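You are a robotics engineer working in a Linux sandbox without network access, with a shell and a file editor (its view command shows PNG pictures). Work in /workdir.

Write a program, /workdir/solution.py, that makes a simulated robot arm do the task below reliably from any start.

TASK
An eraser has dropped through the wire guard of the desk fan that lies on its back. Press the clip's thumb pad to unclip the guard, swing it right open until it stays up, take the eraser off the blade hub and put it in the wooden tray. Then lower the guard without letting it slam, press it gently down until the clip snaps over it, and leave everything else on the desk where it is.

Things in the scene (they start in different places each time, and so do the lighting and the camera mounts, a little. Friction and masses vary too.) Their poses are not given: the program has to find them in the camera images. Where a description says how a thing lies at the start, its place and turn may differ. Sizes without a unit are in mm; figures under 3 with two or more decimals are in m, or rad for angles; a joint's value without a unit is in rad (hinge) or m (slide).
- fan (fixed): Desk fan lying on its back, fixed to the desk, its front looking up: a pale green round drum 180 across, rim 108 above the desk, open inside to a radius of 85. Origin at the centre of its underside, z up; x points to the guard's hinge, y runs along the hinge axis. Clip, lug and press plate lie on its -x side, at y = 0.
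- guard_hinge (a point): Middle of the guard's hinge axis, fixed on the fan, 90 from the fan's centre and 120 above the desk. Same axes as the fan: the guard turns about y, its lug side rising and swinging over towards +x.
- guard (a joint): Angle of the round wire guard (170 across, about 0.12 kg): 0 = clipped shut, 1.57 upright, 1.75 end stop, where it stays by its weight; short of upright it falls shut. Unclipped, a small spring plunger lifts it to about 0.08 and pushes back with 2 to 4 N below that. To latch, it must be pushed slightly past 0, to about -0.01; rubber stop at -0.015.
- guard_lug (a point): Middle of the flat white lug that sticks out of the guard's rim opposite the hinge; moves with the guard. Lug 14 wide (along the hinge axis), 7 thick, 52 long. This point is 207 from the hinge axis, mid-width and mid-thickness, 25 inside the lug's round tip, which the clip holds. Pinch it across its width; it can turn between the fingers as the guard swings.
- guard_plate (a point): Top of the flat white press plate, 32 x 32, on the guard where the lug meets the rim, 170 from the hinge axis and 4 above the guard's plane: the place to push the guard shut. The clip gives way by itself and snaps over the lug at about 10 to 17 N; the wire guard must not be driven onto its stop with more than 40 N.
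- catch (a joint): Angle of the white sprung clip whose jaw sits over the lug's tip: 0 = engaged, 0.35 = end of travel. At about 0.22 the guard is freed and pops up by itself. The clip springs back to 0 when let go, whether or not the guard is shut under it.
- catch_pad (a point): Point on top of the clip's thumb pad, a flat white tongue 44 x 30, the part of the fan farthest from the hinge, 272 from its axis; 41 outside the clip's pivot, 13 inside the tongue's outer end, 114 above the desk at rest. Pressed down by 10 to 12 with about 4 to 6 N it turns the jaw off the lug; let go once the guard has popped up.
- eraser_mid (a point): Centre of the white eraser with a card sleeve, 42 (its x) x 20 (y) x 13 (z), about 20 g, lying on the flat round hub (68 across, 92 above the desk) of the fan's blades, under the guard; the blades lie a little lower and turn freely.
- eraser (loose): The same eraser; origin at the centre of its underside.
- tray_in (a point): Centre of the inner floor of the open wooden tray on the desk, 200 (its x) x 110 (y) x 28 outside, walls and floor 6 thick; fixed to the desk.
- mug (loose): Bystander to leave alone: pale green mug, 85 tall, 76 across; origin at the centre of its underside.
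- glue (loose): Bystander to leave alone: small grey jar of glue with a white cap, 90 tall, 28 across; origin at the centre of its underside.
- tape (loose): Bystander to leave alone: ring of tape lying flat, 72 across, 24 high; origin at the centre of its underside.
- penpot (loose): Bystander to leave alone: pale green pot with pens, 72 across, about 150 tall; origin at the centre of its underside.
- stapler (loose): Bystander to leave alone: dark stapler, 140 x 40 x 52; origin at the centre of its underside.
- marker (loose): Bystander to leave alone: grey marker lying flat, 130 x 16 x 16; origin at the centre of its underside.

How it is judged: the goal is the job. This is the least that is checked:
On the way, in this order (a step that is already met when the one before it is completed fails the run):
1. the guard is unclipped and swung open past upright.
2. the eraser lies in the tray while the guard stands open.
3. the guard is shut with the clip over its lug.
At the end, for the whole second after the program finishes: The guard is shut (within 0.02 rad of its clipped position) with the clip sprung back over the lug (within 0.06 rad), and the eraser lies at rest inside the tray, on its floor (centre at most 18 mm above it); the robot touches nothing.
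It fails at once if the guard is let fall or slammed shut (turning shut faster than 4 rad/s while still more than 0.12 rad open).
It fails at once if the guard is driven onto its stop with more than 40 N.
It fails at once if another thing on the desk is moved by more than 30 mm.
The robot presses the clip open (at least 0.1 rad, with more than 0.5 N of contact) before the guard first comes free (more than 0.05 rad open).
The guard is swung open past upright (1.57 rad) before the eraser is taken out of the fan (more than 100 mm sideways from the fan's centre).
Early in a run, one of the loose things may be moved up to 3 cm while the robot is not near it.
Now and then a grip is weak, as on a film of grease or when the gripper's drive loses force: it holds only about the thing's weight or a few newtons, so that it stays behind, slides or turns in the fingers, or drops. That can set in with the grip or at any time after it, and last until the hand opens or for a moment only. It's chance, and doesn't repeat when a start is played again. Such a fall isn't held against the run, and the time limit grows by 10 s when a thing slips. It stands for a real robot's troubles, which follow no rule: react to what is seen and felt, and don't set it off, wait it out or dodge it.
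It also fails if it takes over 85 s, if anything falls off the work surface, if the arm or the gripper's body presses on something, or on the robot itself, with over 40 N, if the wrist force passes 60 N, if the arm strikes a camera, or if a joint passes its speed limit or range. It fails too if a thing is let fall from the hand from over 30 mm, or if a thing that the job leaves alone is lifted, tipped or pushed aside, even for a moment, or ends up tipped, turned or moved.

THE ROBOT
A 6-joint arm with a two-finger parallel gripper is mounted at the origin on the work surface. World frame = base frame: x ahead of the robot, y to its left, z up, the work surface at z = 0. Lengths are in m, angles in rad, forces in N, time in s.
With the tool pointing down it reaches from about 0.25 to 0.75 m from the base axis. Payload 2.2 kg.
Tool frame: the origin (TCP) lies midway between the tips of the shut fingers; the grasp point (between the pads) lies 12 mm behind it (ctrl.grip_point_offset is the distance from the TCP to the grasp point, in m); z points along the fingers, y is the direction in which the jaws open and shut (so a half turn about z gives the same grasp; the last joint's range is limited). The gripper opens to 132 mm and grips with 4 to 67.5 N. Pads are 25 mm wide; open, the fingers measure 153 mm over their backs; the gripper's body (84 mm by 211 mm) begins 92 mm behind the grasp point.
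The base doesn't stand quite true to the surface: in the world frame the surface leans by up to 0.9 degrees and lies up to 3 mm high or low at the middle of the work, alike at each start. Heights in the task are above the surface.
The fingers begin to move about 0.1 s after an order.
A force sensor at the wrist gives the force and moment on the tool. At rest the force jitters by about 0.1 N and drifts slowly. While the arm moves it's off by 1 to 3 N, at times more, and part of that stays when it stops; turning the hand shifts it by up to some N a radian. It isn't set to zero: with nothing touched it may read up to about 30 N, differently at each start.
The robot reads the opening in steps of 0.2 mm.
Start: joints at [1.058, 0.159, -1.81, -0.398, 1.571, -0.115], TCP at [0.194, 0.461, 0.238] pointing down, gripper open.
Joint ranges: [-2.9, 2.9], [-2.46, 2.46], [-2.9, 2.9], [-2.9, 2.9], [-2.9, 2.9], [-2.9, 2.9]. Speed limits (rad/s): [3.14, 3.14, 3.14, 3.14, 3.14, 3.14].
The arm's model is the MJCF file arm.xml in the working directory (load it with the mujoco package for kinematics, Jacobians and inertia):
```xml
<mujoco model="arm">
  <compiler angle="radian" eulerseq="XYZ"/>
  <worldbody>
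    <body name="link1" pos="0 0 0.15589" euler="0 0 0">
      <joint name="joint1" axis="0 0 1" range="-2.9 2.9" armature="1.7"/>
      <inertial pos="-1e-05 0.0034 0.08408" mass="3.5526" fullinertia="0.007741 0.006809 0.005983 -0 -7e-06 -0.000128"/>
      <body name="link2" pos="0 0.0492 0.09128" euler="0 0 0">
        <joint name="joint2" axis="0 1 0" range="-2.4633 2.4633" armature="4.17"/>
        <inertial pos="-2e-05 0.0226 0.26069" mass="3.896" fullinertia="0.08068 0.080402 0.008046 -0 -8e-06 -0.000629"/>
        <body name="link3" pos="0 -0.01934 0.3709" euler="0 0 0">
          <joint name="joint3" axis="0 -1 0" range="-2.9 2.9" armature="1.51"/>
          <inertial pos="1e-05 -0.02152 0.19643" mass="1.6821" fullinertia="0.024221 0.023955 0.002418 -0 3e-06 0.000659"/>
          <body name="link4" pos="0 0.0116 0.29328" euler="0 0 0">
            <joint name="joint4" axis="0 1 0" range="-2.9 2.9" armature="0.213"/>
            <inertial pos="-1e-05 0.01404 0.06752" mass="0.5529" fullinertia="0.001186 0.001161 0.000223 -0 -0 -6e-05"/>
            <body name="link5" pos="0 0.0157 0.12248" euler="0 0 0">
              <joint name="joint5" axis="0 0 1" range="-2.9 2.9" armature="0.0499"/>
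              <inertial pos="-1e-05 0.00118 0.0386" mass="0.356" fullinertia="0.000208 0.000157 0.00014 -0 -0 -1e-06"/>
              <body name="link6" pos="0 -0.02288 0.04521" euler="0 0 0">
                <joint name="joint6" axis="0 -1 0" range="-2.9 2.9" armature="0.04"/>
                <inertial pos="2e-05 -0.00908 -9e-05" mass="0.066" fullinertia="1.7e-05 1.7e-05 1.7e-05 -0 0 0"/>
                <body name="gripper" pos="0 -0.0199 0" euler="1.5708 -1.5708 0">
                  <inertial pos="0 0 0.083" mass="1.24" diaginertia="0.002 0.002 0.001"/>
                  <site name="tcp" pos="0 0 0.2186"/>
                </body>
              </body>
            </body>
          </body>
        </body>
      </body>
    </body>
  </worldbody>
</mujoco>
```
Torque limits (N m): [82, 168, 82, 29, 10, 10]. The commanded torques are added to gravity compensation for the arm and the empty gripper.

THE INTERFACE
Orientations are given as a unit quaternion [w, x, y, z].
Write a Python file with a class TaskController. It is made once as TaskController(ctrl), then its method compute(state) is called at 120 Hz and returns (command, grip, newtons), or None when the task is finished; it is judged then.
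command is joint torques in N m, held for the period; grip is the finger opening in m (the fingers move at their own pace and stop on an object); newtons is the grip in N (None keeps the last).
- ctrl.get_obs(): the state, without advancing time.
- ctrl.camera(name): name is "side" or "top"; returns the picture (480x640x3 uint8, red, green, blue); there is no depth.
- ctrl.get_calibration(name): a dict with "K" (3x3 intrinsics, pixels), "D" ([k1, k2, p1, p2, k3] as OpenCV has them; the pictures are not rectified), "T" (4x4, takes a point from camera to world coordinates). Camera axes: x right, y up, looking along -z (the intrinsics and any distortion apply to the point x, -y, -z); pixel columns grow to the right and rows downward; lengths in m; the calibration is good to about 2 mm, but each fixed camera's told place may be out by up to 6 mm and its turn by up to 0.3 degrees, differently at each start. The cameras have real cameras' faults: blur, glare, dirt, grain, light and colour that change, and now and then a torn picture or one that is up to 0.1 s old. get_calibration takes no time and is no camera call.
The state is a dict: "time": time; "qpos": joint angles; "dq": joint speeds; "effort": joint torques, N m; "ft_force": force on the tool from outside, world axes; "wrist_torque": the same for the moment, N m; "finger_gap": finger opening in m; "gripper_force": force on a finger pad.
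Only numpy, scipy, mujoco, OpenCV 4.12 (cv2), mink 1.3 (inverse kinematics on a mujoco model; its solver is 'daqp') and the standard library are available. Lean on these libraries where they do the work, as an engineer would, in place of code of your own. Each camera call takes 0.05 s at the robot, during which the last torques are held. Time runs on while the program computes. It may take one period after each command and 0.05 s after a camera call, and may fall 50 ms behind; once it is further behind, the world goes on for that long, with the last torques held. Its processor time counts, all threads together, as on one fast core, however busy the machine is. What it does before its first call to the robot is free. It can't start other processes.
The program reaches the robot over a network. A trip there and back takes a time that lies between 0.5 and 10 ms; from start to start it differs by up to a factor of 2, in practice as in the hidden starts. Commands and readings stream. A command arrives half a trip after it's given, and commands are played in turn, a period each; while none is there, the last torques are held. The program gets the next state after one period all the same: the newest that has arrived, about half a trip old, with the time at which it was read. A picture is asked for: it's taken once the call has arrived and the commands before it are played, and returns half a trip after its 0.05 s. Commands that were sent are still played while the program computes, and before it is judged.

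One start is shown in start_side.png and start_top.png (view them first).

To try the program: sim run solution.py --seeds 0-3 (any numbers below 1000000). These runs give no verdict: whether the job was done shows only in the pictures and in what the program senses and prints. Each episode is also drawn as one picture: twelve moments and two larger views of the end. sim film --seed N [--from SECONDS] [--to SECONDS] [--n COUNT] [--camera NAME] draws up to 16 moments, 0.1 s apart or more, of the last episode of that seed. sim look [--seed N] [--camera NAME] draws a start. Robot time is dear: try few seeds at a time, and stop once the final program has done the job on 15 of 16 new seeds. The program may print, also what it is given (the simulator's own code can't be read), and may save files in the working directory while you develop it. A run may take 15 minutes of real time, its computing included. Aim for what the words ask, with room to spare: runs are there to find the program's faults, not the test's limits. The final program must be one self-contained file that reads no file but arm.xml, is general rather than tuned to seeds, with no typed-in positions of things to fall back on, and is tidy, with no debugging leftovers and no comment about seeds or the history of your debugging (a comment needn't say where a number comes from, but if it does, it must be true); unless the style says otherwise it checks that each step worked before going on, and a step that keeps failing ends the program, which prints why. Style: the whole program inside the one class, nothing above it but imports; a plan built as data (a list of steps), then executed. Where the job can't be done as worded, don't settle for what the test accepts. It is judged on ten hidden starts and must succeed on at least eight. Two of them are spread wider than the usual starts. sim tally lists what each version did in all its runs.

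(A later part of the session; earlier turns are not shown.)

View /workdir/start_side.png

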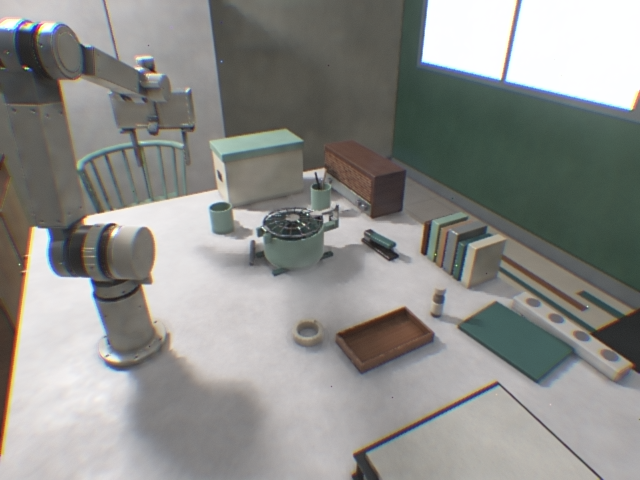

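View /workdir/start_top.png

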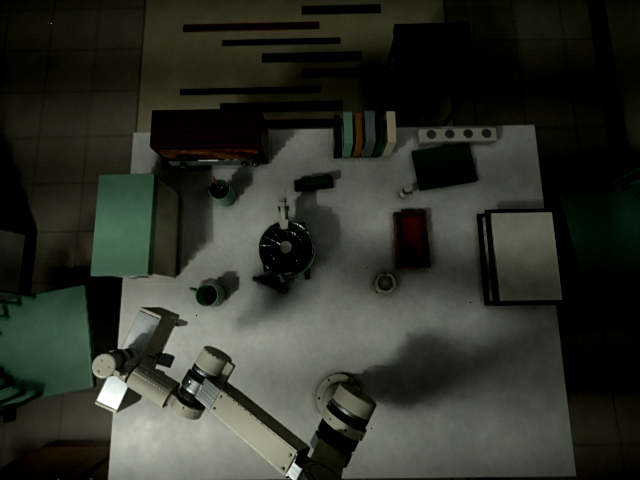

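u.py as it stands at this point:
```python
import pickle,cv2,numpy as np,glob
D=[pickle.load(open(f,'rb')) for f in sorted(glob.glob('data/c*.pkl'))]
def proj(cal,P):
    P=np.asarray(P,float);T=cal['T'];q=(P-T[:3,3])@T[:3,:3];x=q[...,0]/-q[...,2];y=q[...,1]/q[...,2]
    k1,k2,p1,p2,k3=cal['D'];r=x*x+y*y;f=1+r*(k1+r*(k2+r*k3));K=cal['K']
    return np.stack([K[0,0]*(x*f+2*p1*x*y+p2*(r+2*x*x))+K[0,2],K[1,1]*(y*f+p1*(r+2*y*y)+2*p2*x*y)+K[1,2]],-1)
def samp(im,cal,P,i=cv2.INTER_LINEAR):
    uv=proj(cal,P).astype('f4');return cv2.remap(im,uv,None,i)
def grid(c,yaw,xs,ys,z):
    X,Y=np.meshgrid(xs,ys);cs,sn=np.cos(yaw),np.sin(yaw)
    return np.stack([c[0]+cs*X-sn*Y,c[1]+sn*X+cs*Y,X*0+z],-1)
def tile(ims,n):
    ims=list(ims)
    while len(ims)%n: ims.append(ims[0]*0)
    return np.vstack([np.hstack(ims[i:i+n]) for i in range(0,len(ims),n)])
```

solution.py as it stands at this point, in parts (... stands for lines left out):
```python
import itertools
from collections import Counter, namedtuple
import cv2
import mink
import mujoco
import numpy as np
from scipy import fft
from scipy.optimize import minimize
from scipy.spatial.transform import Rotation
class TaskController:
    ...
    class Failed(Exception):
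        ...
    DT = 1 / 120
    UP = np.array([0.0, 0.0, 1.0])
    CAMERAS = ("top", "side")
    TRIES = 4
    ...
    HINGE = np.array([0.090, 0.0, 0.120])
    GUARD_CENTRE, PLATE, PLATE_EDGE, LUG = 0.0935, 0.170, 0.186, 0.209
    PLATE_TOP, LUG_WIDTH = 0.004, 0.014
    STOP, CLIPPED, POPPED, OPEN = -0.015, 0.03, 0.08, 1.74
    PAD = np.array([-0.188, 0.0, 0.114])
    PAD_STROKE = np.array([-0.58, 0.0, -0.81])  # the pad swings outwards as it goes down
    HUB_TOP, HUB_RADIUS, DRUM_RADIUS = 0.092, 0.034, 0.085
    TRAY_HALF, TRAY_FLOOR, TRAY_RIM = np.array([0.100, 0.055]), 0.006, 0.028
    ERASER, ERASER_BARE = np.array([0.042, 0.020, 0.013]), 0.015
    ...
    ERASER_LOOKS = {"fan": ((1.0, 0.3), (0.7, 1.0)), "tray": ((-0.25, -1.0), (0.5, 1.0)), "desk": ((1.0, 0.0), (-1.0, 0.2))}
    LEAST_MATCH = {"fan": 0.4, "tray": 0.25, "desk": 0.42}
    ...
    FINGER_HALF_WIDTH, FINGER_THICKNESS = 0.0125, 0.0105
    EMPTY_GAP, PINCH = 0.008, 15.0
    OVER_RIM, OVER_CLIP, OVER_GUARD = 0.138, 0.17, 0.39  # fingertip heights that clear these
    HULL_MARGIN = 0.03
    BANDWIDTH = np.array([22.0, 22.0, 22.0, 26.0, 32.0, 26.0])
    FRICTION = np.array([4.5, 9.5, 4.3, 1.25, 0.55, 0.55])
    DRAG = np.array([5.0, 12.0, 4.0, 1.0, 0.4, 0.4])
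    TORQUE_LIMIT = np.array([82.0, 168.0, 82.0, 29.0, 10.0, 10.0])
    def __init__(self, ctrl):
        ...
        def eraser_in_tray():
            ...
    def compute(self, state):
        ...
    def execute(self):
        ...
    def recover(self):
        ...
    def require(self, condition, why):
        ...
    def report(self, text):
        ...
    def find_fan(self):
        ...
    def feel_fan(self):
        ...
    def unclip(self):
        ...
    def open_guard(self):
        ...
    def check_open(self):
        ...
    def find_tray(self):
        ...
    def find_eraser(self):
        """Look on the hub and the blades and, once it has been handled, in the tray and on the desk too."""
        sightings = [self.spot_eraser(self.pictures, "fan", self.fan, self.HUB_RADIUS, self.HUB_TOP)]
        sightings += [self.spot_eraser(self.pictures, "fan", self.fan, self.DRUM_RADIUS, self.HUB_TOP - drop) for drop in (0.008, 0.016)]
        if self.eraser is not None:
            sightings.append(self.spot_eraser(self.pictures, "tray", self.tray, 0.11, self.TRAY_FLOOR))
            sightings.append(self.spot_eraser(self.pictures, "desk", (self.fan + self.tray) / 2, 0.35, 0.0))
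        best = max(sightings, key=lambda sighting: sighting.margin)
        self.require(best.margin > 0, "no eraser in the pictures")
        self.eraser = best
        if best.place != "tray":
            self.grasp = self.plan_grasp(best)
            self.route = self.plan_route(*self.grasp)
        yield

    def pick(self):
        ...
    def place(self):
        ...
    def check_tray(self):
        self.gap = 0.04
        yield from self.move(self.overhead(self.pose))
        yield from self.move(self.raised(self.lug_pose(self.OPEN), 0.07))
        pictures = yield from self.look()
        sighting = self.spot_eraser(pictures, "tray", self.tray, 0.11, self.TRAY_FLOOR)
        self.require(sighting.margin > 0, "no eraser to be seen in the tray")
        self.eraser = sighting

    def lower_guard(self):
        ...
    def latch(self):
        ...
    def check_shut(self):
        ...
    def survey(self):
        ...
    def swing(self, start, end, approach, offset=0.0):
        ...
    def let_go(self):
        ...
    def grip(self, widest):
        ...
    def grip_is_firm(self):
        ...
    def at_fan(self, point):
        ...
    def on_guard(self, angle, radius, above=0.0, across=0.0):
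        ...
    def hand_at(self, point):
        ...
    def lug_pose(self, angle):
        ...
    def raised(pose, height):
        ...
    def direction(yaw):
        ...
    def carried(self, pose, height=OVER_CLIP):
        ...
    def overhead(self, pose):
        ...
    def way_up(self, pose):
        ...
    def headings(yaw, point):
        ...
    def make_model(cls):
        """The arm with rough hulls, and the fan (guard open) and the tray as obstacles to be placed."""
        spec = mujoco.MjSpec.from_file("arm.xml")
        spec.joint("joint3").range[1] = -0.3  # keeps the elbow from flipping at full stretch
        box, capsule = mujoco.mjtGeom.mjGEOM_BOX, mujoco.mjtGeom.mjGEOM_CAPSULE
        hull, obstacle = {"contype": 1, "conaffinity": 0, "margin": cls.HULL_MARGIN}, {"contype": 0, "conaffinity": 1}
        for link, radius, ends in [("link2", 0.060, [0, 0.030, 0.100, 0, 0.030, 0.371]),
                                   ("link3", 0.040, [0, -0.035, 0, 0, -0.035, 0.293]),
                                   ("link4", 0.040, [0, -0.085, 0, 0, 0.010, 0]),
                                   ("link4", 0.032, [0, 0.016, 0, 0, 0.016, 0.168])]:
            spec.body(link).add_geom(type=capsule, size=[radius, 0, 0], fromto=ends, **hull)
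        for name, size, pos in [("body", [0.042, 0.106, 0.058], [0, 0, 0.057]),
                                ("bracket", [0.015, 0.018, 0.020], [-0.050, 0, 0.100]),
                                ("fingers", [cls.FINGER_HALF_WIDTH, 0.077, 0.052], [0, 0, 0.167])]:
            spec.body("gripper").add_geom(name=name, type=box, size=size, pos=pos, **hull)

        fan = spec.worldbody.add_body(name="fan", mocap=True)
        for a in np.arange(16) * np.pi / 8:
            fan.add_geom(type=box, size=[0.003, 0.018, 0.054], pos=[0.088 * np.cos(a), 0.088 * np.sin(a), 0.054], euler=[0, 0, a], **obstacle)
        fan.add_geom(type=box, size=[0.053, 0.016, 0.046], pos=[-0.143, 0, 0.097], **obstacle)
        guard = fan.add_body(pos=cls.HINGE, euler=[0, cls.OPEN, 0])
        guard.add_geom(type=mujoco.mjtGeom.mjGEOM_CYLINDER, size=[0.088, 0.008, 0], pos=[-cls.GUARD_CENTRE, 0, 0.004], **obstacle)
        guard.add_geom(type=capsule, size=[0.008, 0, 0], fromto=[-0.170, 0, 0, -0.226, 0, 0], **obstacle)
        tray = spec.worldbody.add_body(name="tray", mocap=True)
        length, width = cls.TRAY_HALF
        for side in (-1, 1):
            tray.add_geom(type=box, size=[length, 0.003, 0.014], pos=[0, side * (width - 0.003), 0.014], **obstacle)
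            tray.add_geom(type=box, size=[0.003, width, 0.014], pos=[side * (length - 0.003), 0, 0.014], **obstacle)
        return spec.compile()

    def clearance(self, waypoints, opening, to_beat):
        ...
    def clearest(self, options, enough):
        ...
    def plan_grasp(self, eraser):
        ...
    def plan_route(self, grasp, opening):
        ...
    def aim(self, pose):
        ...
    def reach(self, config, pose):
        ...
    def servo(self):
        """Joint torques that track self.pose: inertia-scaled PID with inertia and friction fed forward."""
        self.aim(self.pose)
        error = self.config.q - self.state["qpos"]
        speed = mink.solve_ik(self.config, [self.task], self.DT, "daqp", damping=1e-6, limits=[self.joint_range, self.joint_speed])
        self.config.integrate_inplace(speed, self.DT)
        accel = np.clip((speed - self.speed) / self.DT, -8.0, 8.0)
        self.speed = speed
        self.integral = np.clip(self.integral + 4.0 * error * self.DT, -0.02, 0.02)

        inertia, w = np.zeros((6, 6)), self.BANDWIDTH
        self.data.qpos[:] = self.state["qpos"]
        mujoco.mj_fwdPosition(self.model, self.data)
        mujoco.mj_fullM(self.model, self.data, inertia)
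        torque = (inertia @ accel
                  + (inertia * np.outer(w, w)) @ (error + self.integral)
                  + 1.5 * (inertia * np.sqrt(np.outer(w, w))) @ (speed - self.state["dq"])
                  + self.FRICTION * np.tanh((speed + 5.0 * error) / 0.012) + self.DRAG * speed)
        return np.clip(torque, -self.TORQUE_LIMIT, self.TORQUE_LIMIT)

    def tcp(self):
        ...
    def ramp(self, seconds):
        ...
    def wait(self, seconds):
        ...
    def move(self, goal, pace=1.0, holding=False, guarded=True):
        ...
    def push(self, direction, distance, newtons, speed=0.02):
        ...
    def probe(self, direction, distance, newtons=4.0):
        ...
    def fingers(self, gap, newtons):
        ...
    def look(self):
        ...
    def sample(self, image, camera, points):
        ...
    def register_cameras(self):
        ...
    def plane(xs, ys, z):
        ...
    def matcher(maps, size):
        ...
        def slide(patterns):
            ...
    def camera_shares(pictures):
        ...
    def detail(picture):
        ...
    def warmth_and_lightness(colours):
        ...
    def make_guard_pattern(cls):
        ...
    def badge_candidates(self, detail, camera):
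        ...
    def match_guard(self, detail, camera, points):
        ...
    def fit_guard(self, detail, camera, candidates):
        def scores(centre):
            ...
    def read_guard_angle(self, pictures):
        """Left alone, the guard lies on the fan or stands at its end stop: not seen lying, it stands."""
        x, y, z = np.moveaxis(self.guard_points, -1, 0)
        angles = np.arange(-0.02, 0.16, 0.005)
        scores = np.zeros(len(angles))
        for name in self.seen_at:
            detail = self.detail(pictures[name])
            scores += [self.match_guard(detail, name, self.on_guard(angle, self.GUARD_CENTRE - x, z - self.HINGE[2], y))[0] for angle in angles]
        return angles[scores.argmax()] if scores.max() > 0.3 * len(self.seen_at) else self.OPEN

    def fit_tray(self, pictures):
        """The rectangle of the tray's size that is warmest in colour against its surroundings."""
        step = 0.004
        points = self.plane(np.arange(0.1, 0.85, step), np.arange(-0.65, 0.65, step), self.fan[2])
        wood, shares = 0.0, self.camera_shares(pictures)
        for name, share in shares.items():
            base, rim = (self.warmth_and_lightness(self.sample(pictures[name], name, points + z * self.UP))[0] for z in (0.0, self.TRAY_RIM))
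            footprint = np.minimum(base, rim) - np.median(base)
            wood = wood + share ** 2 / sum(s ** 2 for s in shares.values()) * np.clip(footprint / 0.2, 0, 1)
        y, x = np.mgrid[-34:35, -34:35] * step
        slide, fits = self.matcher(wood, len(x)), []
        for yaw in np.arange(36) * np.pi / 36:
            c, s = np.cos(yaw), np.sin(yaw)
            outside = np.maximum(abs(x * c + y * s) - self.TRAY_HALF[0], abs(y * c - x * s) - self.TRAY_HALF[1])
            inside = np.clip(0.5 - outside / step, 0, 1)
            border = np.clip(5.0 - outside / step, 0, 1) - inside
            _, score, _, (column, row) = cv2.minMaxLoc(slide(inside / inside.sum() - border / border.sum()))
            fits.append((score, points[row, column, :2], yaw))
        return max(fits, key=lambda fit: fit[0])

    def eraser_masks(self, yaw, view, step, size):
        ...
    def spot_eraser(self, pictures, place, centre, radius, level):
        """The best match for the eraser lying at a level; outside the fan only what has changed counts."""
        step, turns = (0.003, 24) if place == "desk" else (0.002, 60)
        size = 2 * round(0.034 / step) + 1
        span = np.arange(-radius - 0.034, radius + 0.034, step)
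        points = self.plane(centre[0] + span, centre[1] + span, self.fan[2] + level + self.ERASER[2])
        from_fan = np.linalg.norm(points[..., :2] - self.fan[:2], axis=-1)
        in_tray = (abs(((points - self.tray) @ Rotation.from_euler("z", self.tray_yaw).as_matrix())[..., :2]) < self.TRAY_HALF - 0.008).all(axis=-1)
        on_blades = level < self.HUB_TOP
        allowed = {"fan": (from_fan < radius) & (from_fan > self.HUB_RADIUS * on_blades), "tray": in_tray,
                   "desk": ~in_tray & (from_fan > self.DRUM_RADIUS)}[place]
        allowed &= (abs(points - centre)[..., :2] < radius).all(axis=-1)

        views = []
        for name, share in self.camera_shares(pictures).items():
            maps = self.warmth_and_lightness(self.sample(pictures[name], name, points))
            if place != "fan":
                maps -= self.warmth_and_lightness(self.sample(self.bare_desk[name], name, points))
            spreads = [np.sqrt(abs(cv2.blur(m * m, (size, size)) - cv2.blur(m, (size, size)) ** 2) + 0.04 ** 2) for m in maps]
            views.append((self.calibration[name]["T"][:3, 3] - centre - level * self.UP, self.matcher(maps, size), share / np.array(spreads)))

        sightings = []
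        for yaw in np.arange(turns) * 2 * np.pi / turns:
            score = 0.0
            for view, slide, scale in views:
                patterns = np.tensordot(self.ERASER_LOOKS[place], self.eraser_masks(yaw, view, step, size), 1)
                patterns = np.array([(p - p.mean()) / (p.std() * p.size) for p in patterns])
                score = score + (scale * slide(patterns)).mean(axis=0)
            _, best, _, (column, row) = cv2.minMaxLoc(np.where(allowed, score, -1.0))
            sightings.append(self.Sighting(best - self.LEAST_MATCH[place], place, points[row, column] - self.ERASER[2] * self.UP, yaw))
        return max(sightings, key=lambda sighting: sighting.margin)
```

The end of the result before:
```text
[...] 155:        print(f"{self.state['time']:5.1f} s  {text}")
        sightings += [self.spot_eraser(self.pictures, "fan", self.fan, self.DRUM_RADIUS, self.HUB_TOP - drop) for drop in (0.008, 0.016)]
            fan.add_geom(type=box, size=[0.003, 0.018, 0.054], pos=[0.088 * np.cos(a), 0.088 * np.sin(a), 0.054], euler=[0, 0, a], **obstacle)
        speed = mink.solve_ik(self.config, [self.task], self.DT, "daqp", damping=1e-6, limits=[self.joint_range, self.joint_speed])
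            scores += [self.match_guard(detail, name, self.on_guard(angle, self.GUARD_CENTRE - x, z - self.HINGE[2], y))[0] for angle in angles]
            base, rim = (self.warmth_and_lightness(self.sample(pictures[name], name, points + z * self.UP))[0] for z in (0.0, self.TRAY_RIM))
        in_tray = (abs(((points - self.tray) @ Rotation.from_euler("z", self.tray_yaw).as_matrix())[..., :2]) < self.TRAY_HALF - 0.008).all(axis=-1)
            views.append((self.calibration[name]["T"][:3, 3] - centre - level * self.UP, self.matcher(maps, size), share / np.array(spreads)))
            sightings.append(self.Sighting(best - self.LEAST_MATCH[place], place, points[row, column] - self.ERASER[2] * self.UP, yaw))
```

```bash
cd /workdir; python - <<'E'
exec(open('ed.py').read())
rep("self.HUB_TOP - drop) for drop in","self.HUB_TOP - drop)\n                      for drop in")
rep('''pos=[0.088 * np.cos(a), 0.088 * np.sin(a), 0.054], euler=[0, 0, a], **obstacle)''','''pos=0.088 * cls.direction(a) + 0.054 * cls.UP,
                         euler=[0, 0, a], **obstacle)''')
rep('''        speed = mink.solve_ik(self.config, [self.task], self.DT, "daqp", damping=1e-6, limits=[self.joint_range, self.joint_speed])''','''        limits = [self.joint_range, self.joint_speed]
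        speed = mink.solve_ik(self.config, [self.task], self.DT, "daqp", damping=1e-6, limits=limits)''')
rep('''        scores = np.zeros(len(angles))
''','''        placings = [self.on_guard(angle, self.GUARD_CENTRE - x, z - self.HINGE[2], y) for angle in angles]
        scores = np.zeros(len(angles))
''')
rep("self.on_guard(angle, self.GUARD_CENTRE - x, z - self.HINGE[2], y))[0] for angle in angles]","points)[0] for points in placings]")
rep("points + z * self.UP))[0] for z in","points + z * self.UP))[0]\n                         for z in")
rep('''        in_tray = (abs(((points - self.tray) @ Rotation.from_euler("z", self.tray_yaw).as_matrix())[..., :2]) < self.TRAY_HALF - 0.008).all(axis=-1)''','''        from_tray = (points - self.tray) @ Rotation.from_euler("z", self.tray_yaw).as_matrix()
        in_tray = (abs(from_tray[..., :2]) < self.TRAY_HALF - 0.008).all(axis=-1)''')
rep('''            views.append((self.calibration[name]["T"][:3, 3] - centre - level * self.UP, self''','''            view = self.calibration[name]["T"][:3, 3] - centre - level * self.UP
            views.append((view, self''')
rep('''            sightings.append(self.Sighting(best - self.LEAST_MATCH[place], place, points[row, column] - self.ERASER[2] * self.UP, yaw))''','''            underside = points[row, column] - self.ERASER[2] * self.UP
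            sightings.append(self.Sighting(best - self.LEAST_MATCH[place], place, underside, yaw))''')
rep("sighting = self.spot_eraser(pictures,","sighting = self.spot_eraser(pictures,")
save()
E
sim run solution.py --seeds 100-107 | grep -v "done$"
```

```text
seed 100: ran (49.37 s, 0.52 s of it while the program computed)
  peaks (forces smoothed over 0.04 s; joint_speed as a share of its limit): {'wrist_N': 14.96, 'joint_speed': 0.39}
  printed:
     48.1 s  the eraser is in the tray and the guard is clipped shut
seed 101: ran (49.2 s, 0.54 s of it while the program computed)
  peaks (forces smoothed over 0.04 s; joint_speed as a share of its limit): {'wrist_N': 15.01, 'joint_speed': 0.42}
  printed:
     47.9 s  the eraser is in the tray and the guard is clipped shut
seed 102: ran (52.05 s, 0.53 s of it while the program computed)
  peaks (forces smoothed over 0.04 s; joint_speed as a share of its limit): {'wrist_N': 16.3, 'joint_speed': 0.61}
  printed:
     50.8 s  the eraser is in the tray and the guard is clipped shut
seed 103: ran (49.94 s, 0.45 s of it while the program computed)
  peaks (forces smoothed over 0.04 s; joint_speed as a share of its limit): {'wrist_N': 16.72, 'joint_speed': 0.61}
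  printed:
     48.6 s  the eraser is in the tray and the guard is clipped shut
seed 104: ran (57.77 s, 0.81 s of it while the program computed)
  peaks (forces smoothed over 0.04 s; joint_speed as a share of its limit): {'wrist_N': 14.99, 'joint_speed': 0.4}
  printed:
     26.3 s  pick the eraser up: failed, the eraser slipped from the fingers
     56.5 s  the eraser is in the tray and the guard is clipped shut
seed 105: ran (49.35 s, 0.53 s of it while the program computed)
  peaks (forces smoothed over 0.04 s; joint_speed as a share of its limit): {'wrist_N': 14.84, 'joint_speed': 0.45}
  printed:
     48.0 s  the eraser is in the tray and the guard is clipped shut
seed 106: ran (50.66 s, 0.54 s of it while the program computed)
  peaks (forces smoothed over 0.04 s; joint_speed as a share of its limit): {'wrist_N': 14.76, 'joint_speed': 0.59}
  printed:
     49.4 s  the eraser is in the tray and the guard is clipped shut
seed 107: ran (51.15 s, 0.44 s of it while the program computed)
  peaks (forces smoothed over 0.04 s; joint_speed as a share of its limit): {'wrist_N': 14.93, 'joint_speed': 0.6}
  printed:
     49.9 s  the eraser is in the tray and the guard is clipped shut
seed 100 drawn, picture: /workdir/pics/film_50_100.png
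seed 101 drawn, picture: /workdir/pics/film_50_101.png
seed 102 drawn, picture: /workdir/pics/film_50_102.png
seed 103 drawn, picture: /workdir/pics/film_50_103.png
seed 104 drawn, picture: /workdir/pics/film_50_104.png
seed 105 drawn, picture: /workdir/pics/film_50_105.png
seed 106 drawn, picture: /workdir/pics/film_50_106.png
seed 107 drawn, picture: /workdir/pics/film_50_107.png
8 run
```

```bash
cd /workdir; sim run solution.py --seeds 108-115 | grep -v "done$"; cat > m.py <<'E'
import cv2,glob,numpy as np,sys
from u import tile
ims=[]
for s in range(int(sys.argv[1]),int(sys.argv[2])+1):
    a=cv2.imread(sorted(glob.glob(f'pics/film_*_{s}.png'))[-1])
    first=cv2.resize(a[75:200,90:260],(340,250),interpolation=cv2.INTER_CUBIC);end=a[825:1075,780:1120];top=a[790:1040,160:460]
    im=np.hstack([first,end,top]).copy();cv2.putText(im,str(s),(4,18),0,.6,(0,255,255),2);ims.append(im)
cv2.imwrite(sys.argv[3],tile(ims,2))
E
python m.py 100 107 z.png; python m.py 108 115 zz.png
```

View /workdir/z.png

View /workdir/zz.png

```text
seed 108: ran (58.4 s, 1.04 s of it while the program computed)
  peaks (forces smoothed over 0.04 s; joint_speed as a share of its limit): {'wrist_N': 15.23, 'joint_speed': 0.41}
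  printed:
     27.1 s  pick the eraser up: failed, the eraser slipped from the fingers
     57.1 s  the eraser is in the tray and the guard is clipped shut
seed 109: ran (49.43 s, 0.5 s of it while the program computed)
  peaks (forces smoothed over 0.04 s; joint_speed as a share of its limit): {'wrist_N': 15.3, 'joint_speed': 0.42}
  printed:
     48.1 s  the eraser is in the tray and the guard is clipped shut
seed 110: ran (51.63 s, 0.42 s of it while the program computed)
  peaks (forces smoothed over 0.04 s; joint_speed as a share of its limit): {'wrist_N': 14.43, 'joint_speed': 0.62}
  printed:
     50.3 s  the eraser is in the tray and the guard is clipped shut
seed 111: ran (50.67 s, 0.66 s of it while the program computed)
  peaks (forces smoothed over 0.04 s; joint_speed as a share of its limit): {'wrist_N': 16.12, 'joint_speed': 0.42}
  printed:
     49.4 s  the eraser is in the tray and the guard is clipped shut
seed 112: ran (49.75 s, 0.49 s of it while the program computed)
  peaks (forces smoothed over 0.04 s; joint_speed as a share of its limit): {'wrist_N': 15.76, 'joint_speed': 0.43}
  printed:
     48.5 s  the eraser is in the tray and the guard is clipped shut
seed 113: ran (57.6 s, 0.88 s of it while the program computed)
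  peaks (forces smoothed over 0.04 s; joint_speed as a share of its limit): {'wrist_N': 14.72, 'joint_speed': 0.42}
  printed:
     26.5 s  pick the eraser up: failed, the eraser slipped from the fingers
     56.3 s  the eraser is in the tray and the guard is clipped shut
seed 114: ran (51.77 s, 0.52 s of it while the program computed)
  peaks (forces smoothed over 0.04 s; joint_speed as a share of its limit): {'wrist_N': 15.14, 'joint_speed': 0.6}
  printed:
     50.5 s  the eraser is in the tray and the guard is clipped shut
seed 115: ran (48.99 s, 0.42 s of it while the program computed)
  peaks (forces smoothed over 0.04 s; joint_speed as a share of its limit): {'wrist_N': 15.72, 'joint_speed': 0.61}
  printed:
     47.7 s  the eraser is in the tray and the guard is clipped shut
seed 108 drawn, picture: /workdir/pics/film_58_108.png
seed 109 drawn, picture: /workdir/pics/film_58_109.png
seed 110 drawn, picture: /workdir/pics/film_58_110.png
seed 111 drawn, picture: /workdir/pics/film_58_111.png
seed 112 drawn, picture: /workdir/pics/film_58_112.png
seed 113 drawn, picture: /workdir/pics/film_58_113.png
seed 114 drawn, picture: /workdir/pics/film_58_114.png
seed 115 drawn, picture: /workdir/pics/film_58_115.png
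8 run
```

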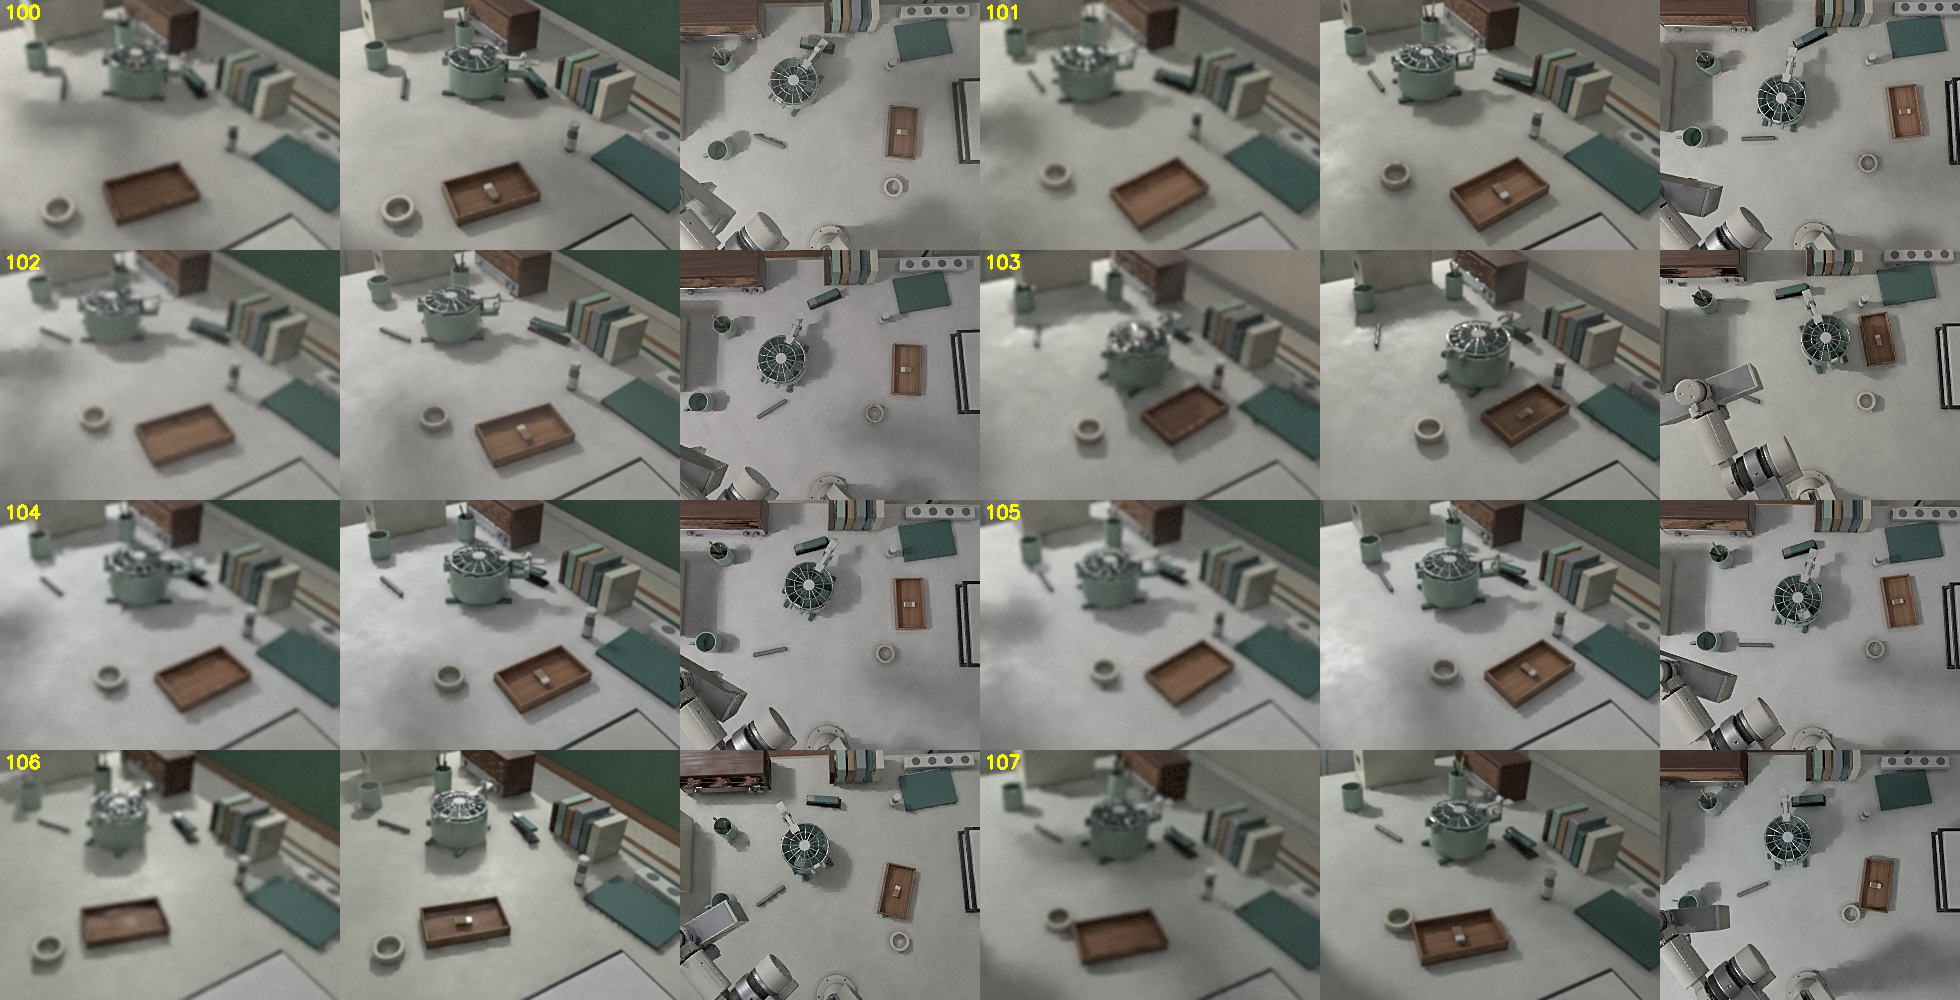

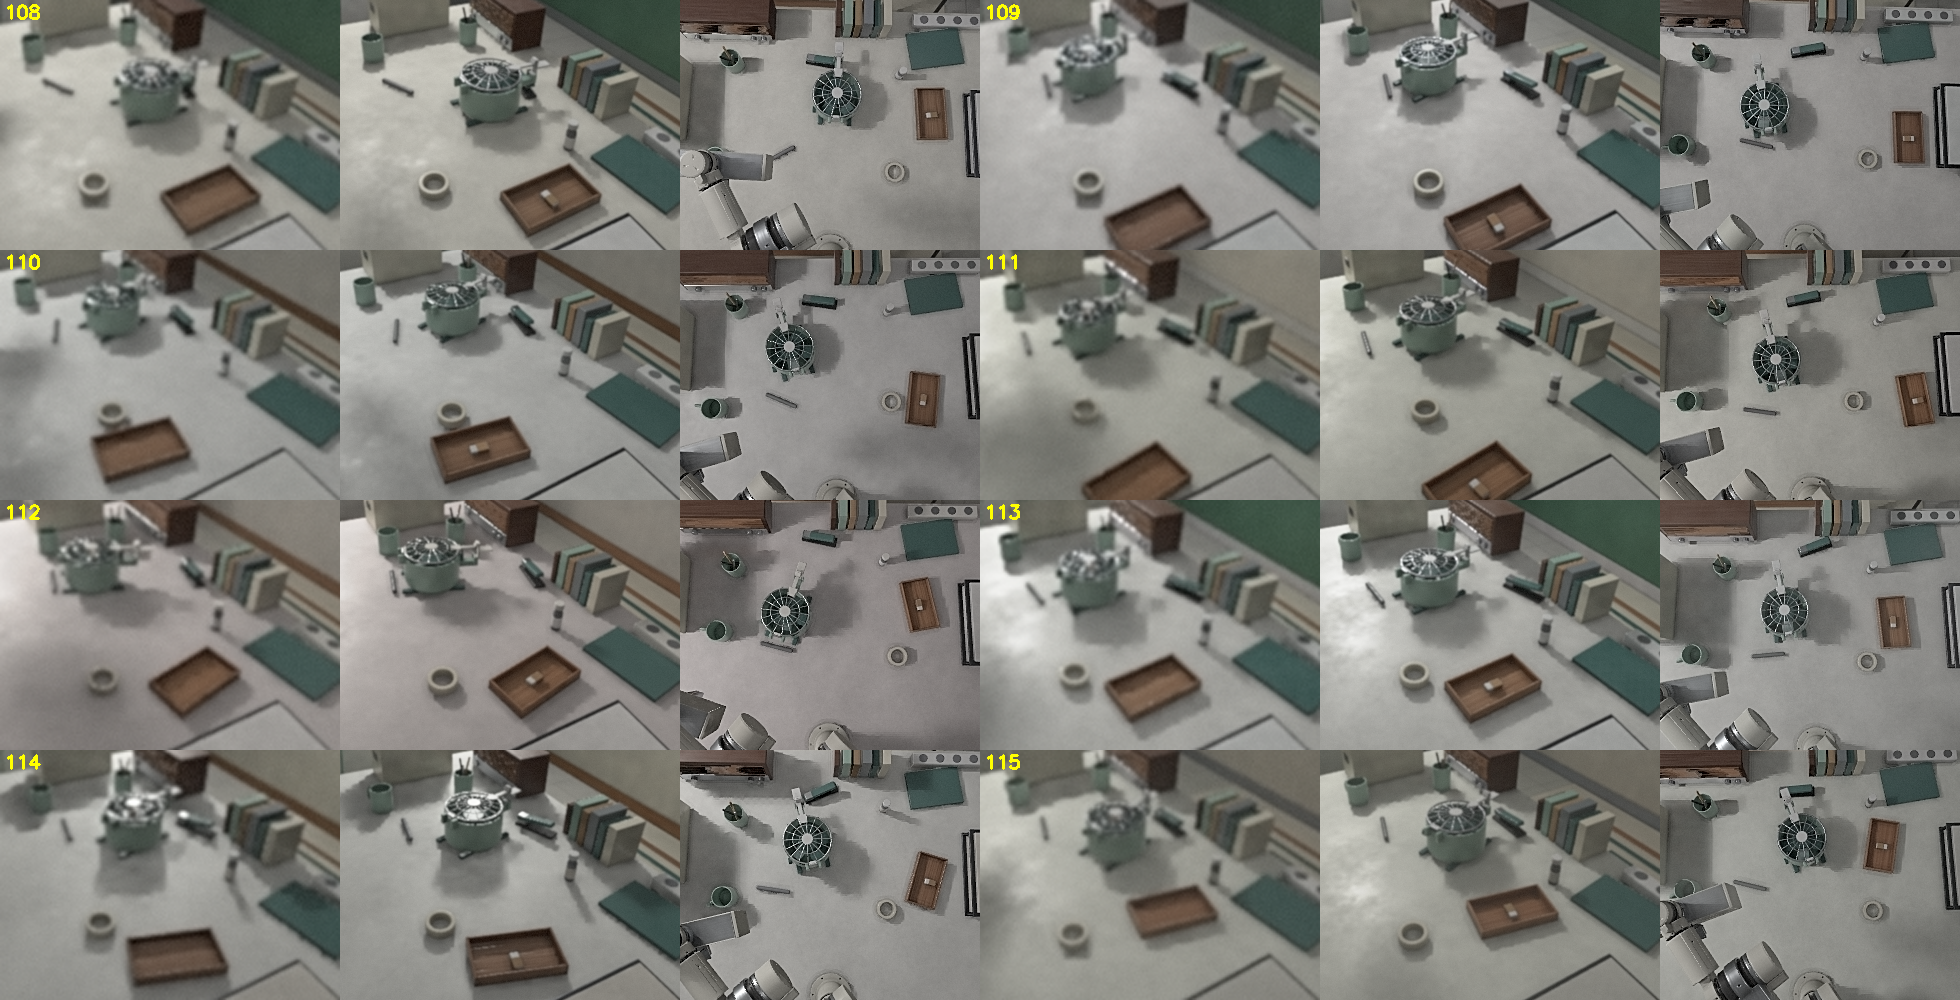

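```bash
cd /workdir; sim tally; sed -n 345,400p solution.py; grep -n -i "seed\|debug\|todo\|pickle" solution.py; mkdir -p dev && mv *.txt go goi cap.py dev.py inj.py e*.py f.py fr.py m.py off.py p.py pl.py pr.py pr t.py u.py v.py z*.png top.png side.png full.png C.npy fans.pkl data logs dev/ ; rm -rf __pycache__; ls
```

```text
versions 1-1: 24 runs
version 2, dev.py: 1 runs, on seeds 1; peak wrist force 19 N, highest fall 0 mm, largest shift of a thing to be left alone 0 mm
version 3, dev.py: 1 runs, on seeds 1; peak wrist force 30 N, highest fall 0 mm, largest shift of a thing to be left alone 0 mm
version 4, dev.py: 2 runs, on seeds 1-2; peak wrist force 0 N, highest fall 0 mm, largest shift of a thing to be left alone 0 mm
version 5, dev.py: 2 runs, on seeds 1-2; peak wrist force 28 N, highest fall 0 mm, largest shift of a thing to be left alone 0 mm
version 6, dev.py: 6 runs, on seeds 8,12,24-27; peak wrist force 16 N, highest fall 4 mm, largest shift of a thing to be left alone 0 mm
version 7, inj.py: 1 runs, on seeds 3; peak wrist force 20 N, highest fall 104 mm, largest shift of a thing to be left alone 0 mm
version 8, inj.py: 1 runs, on seeds 4; peak wrist force 15 N, highest fall 0 mm, largest shift of a thing to be left alone 0 mm
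version 9, inj.py: 1 runs, on seeds 3; peak wrist force 45 N, highest fall 124 mm, largest shift of a thing to be left alone 0 mm
version 10, inj.py: 1 runs, on seeds 13; peak wrist force 14 N, highest fall 34 mm, largest shift of a thing to be left alone 0 mm
version 11, inj.py: 1 runs, on seeds 5; peak wrist force 16 N, highest fall 94 mm, largest shift of a thing to be left alone 0 mm
version 12, inj.py: 1 runs, on seeds 6; peak wrist force 11 N, highest fall 129 mm, largest shift of a thing to be left alone 0 mm
version 13, solution.py as it stands: 16 runs, on seeds 100-115; peak wrist force 17 N, highest fall 1 mm, largest shift of a thing to be left alone 0 mm
            angle = start + share * (end - start)
            axes = self.fan_axes @ Rotation.from_euler("y", angle).as_matrix()
            load = (self.force - zero) @ axes
            slack = np.array([1.5, 1.5, 4.0])
            give = np.clip(give + 0.0015 * (load - np.clip(load, -slack, slack)) * self.DT, -0.01, 0.01)
            self.pose = self.lug_pose(angle) + np.r_[axes @ give, 0.0, 0.0]
            path.append(self.pose)
            if self.state["finger_gap"] < self.EMPTY_GAP or np.linalg.norm(load) > 35.0:
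                break
            yield
        else:
            return
        self.require(self.state["finger_gap"] >= self.EMPTY_GAP, "the lug slipped from the fingers")
        yield from self.wait(0.2)
        for share in self.ramp(3.6):  # back to where the guard can be let go without falling
            self.pose = path[round((1 - share) * (len(path) - 1))].copy()
            yield
        raise self.Failed("the guard jammed")

    def let_go(self):
        """Lift a little first: fingers that press on a surface jam when they open."""
        yield from self.move(self.raised(np.r_[self.tcp(), self.pose[3:]], 0.002), guarded=False)
        yield from self.fingers(self.state["finger_gap"] + 0.014, self.PINCH)

    def grip(self, widest):
        """Close on something, taking hold anew if the grip feels weak."""
        opening = self.gap
        for _ in range(2):
            yield from self.fingers(0.0, self.PINCH)
            gap = self.state["finger_gap"]
            self.require(gap > self.EMPTY_GAP, "the fingers closed on nothing")
            self.require(gap < widest, f"the fingers closed on something {gap * 1000:.0f} mm wide")
            if self.grip_is_firm():
                return
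            self.report("the grip is weak, taking hold again")
            yield from self.fingers(opening, self.PINCH)
        raise self.Failed("the grip stays weak")

    def grip_is_firm(self):
        return self.state["gripper_force"] > 0.6 * self.PINCH

    # ------------------------------------------------------------------ geometry and clearance

    def at_fan(self, point):
        return self.fan + point @ self.fan_axes.T

    def on_guard(self, angle, radius, above=0.0, across=0.0):
        c, s = np.cos(angle), np.sin(angle)
        offset = np.broadcast_arrays(above * s - radius * c, across, above * c + radius * s)
        return self.at_fan(self.HINGE + np.stack(offset, axis=-1))

    def hand_at(self, point):
        """Jaws along the hinge axis and fingers down, leaning only if the arm would be too stretched."""
        stretch = np.hypot(np.hypot(*point[:2]) - 0.168, point[2] + 0.014) - 0.645
        return np.r_[point, self.fan_yaw - np.pi, -max(0.0, stretch) / 0.26]

arm.xml
dev
pics
solution.py
start_side.png
start_top.png
```

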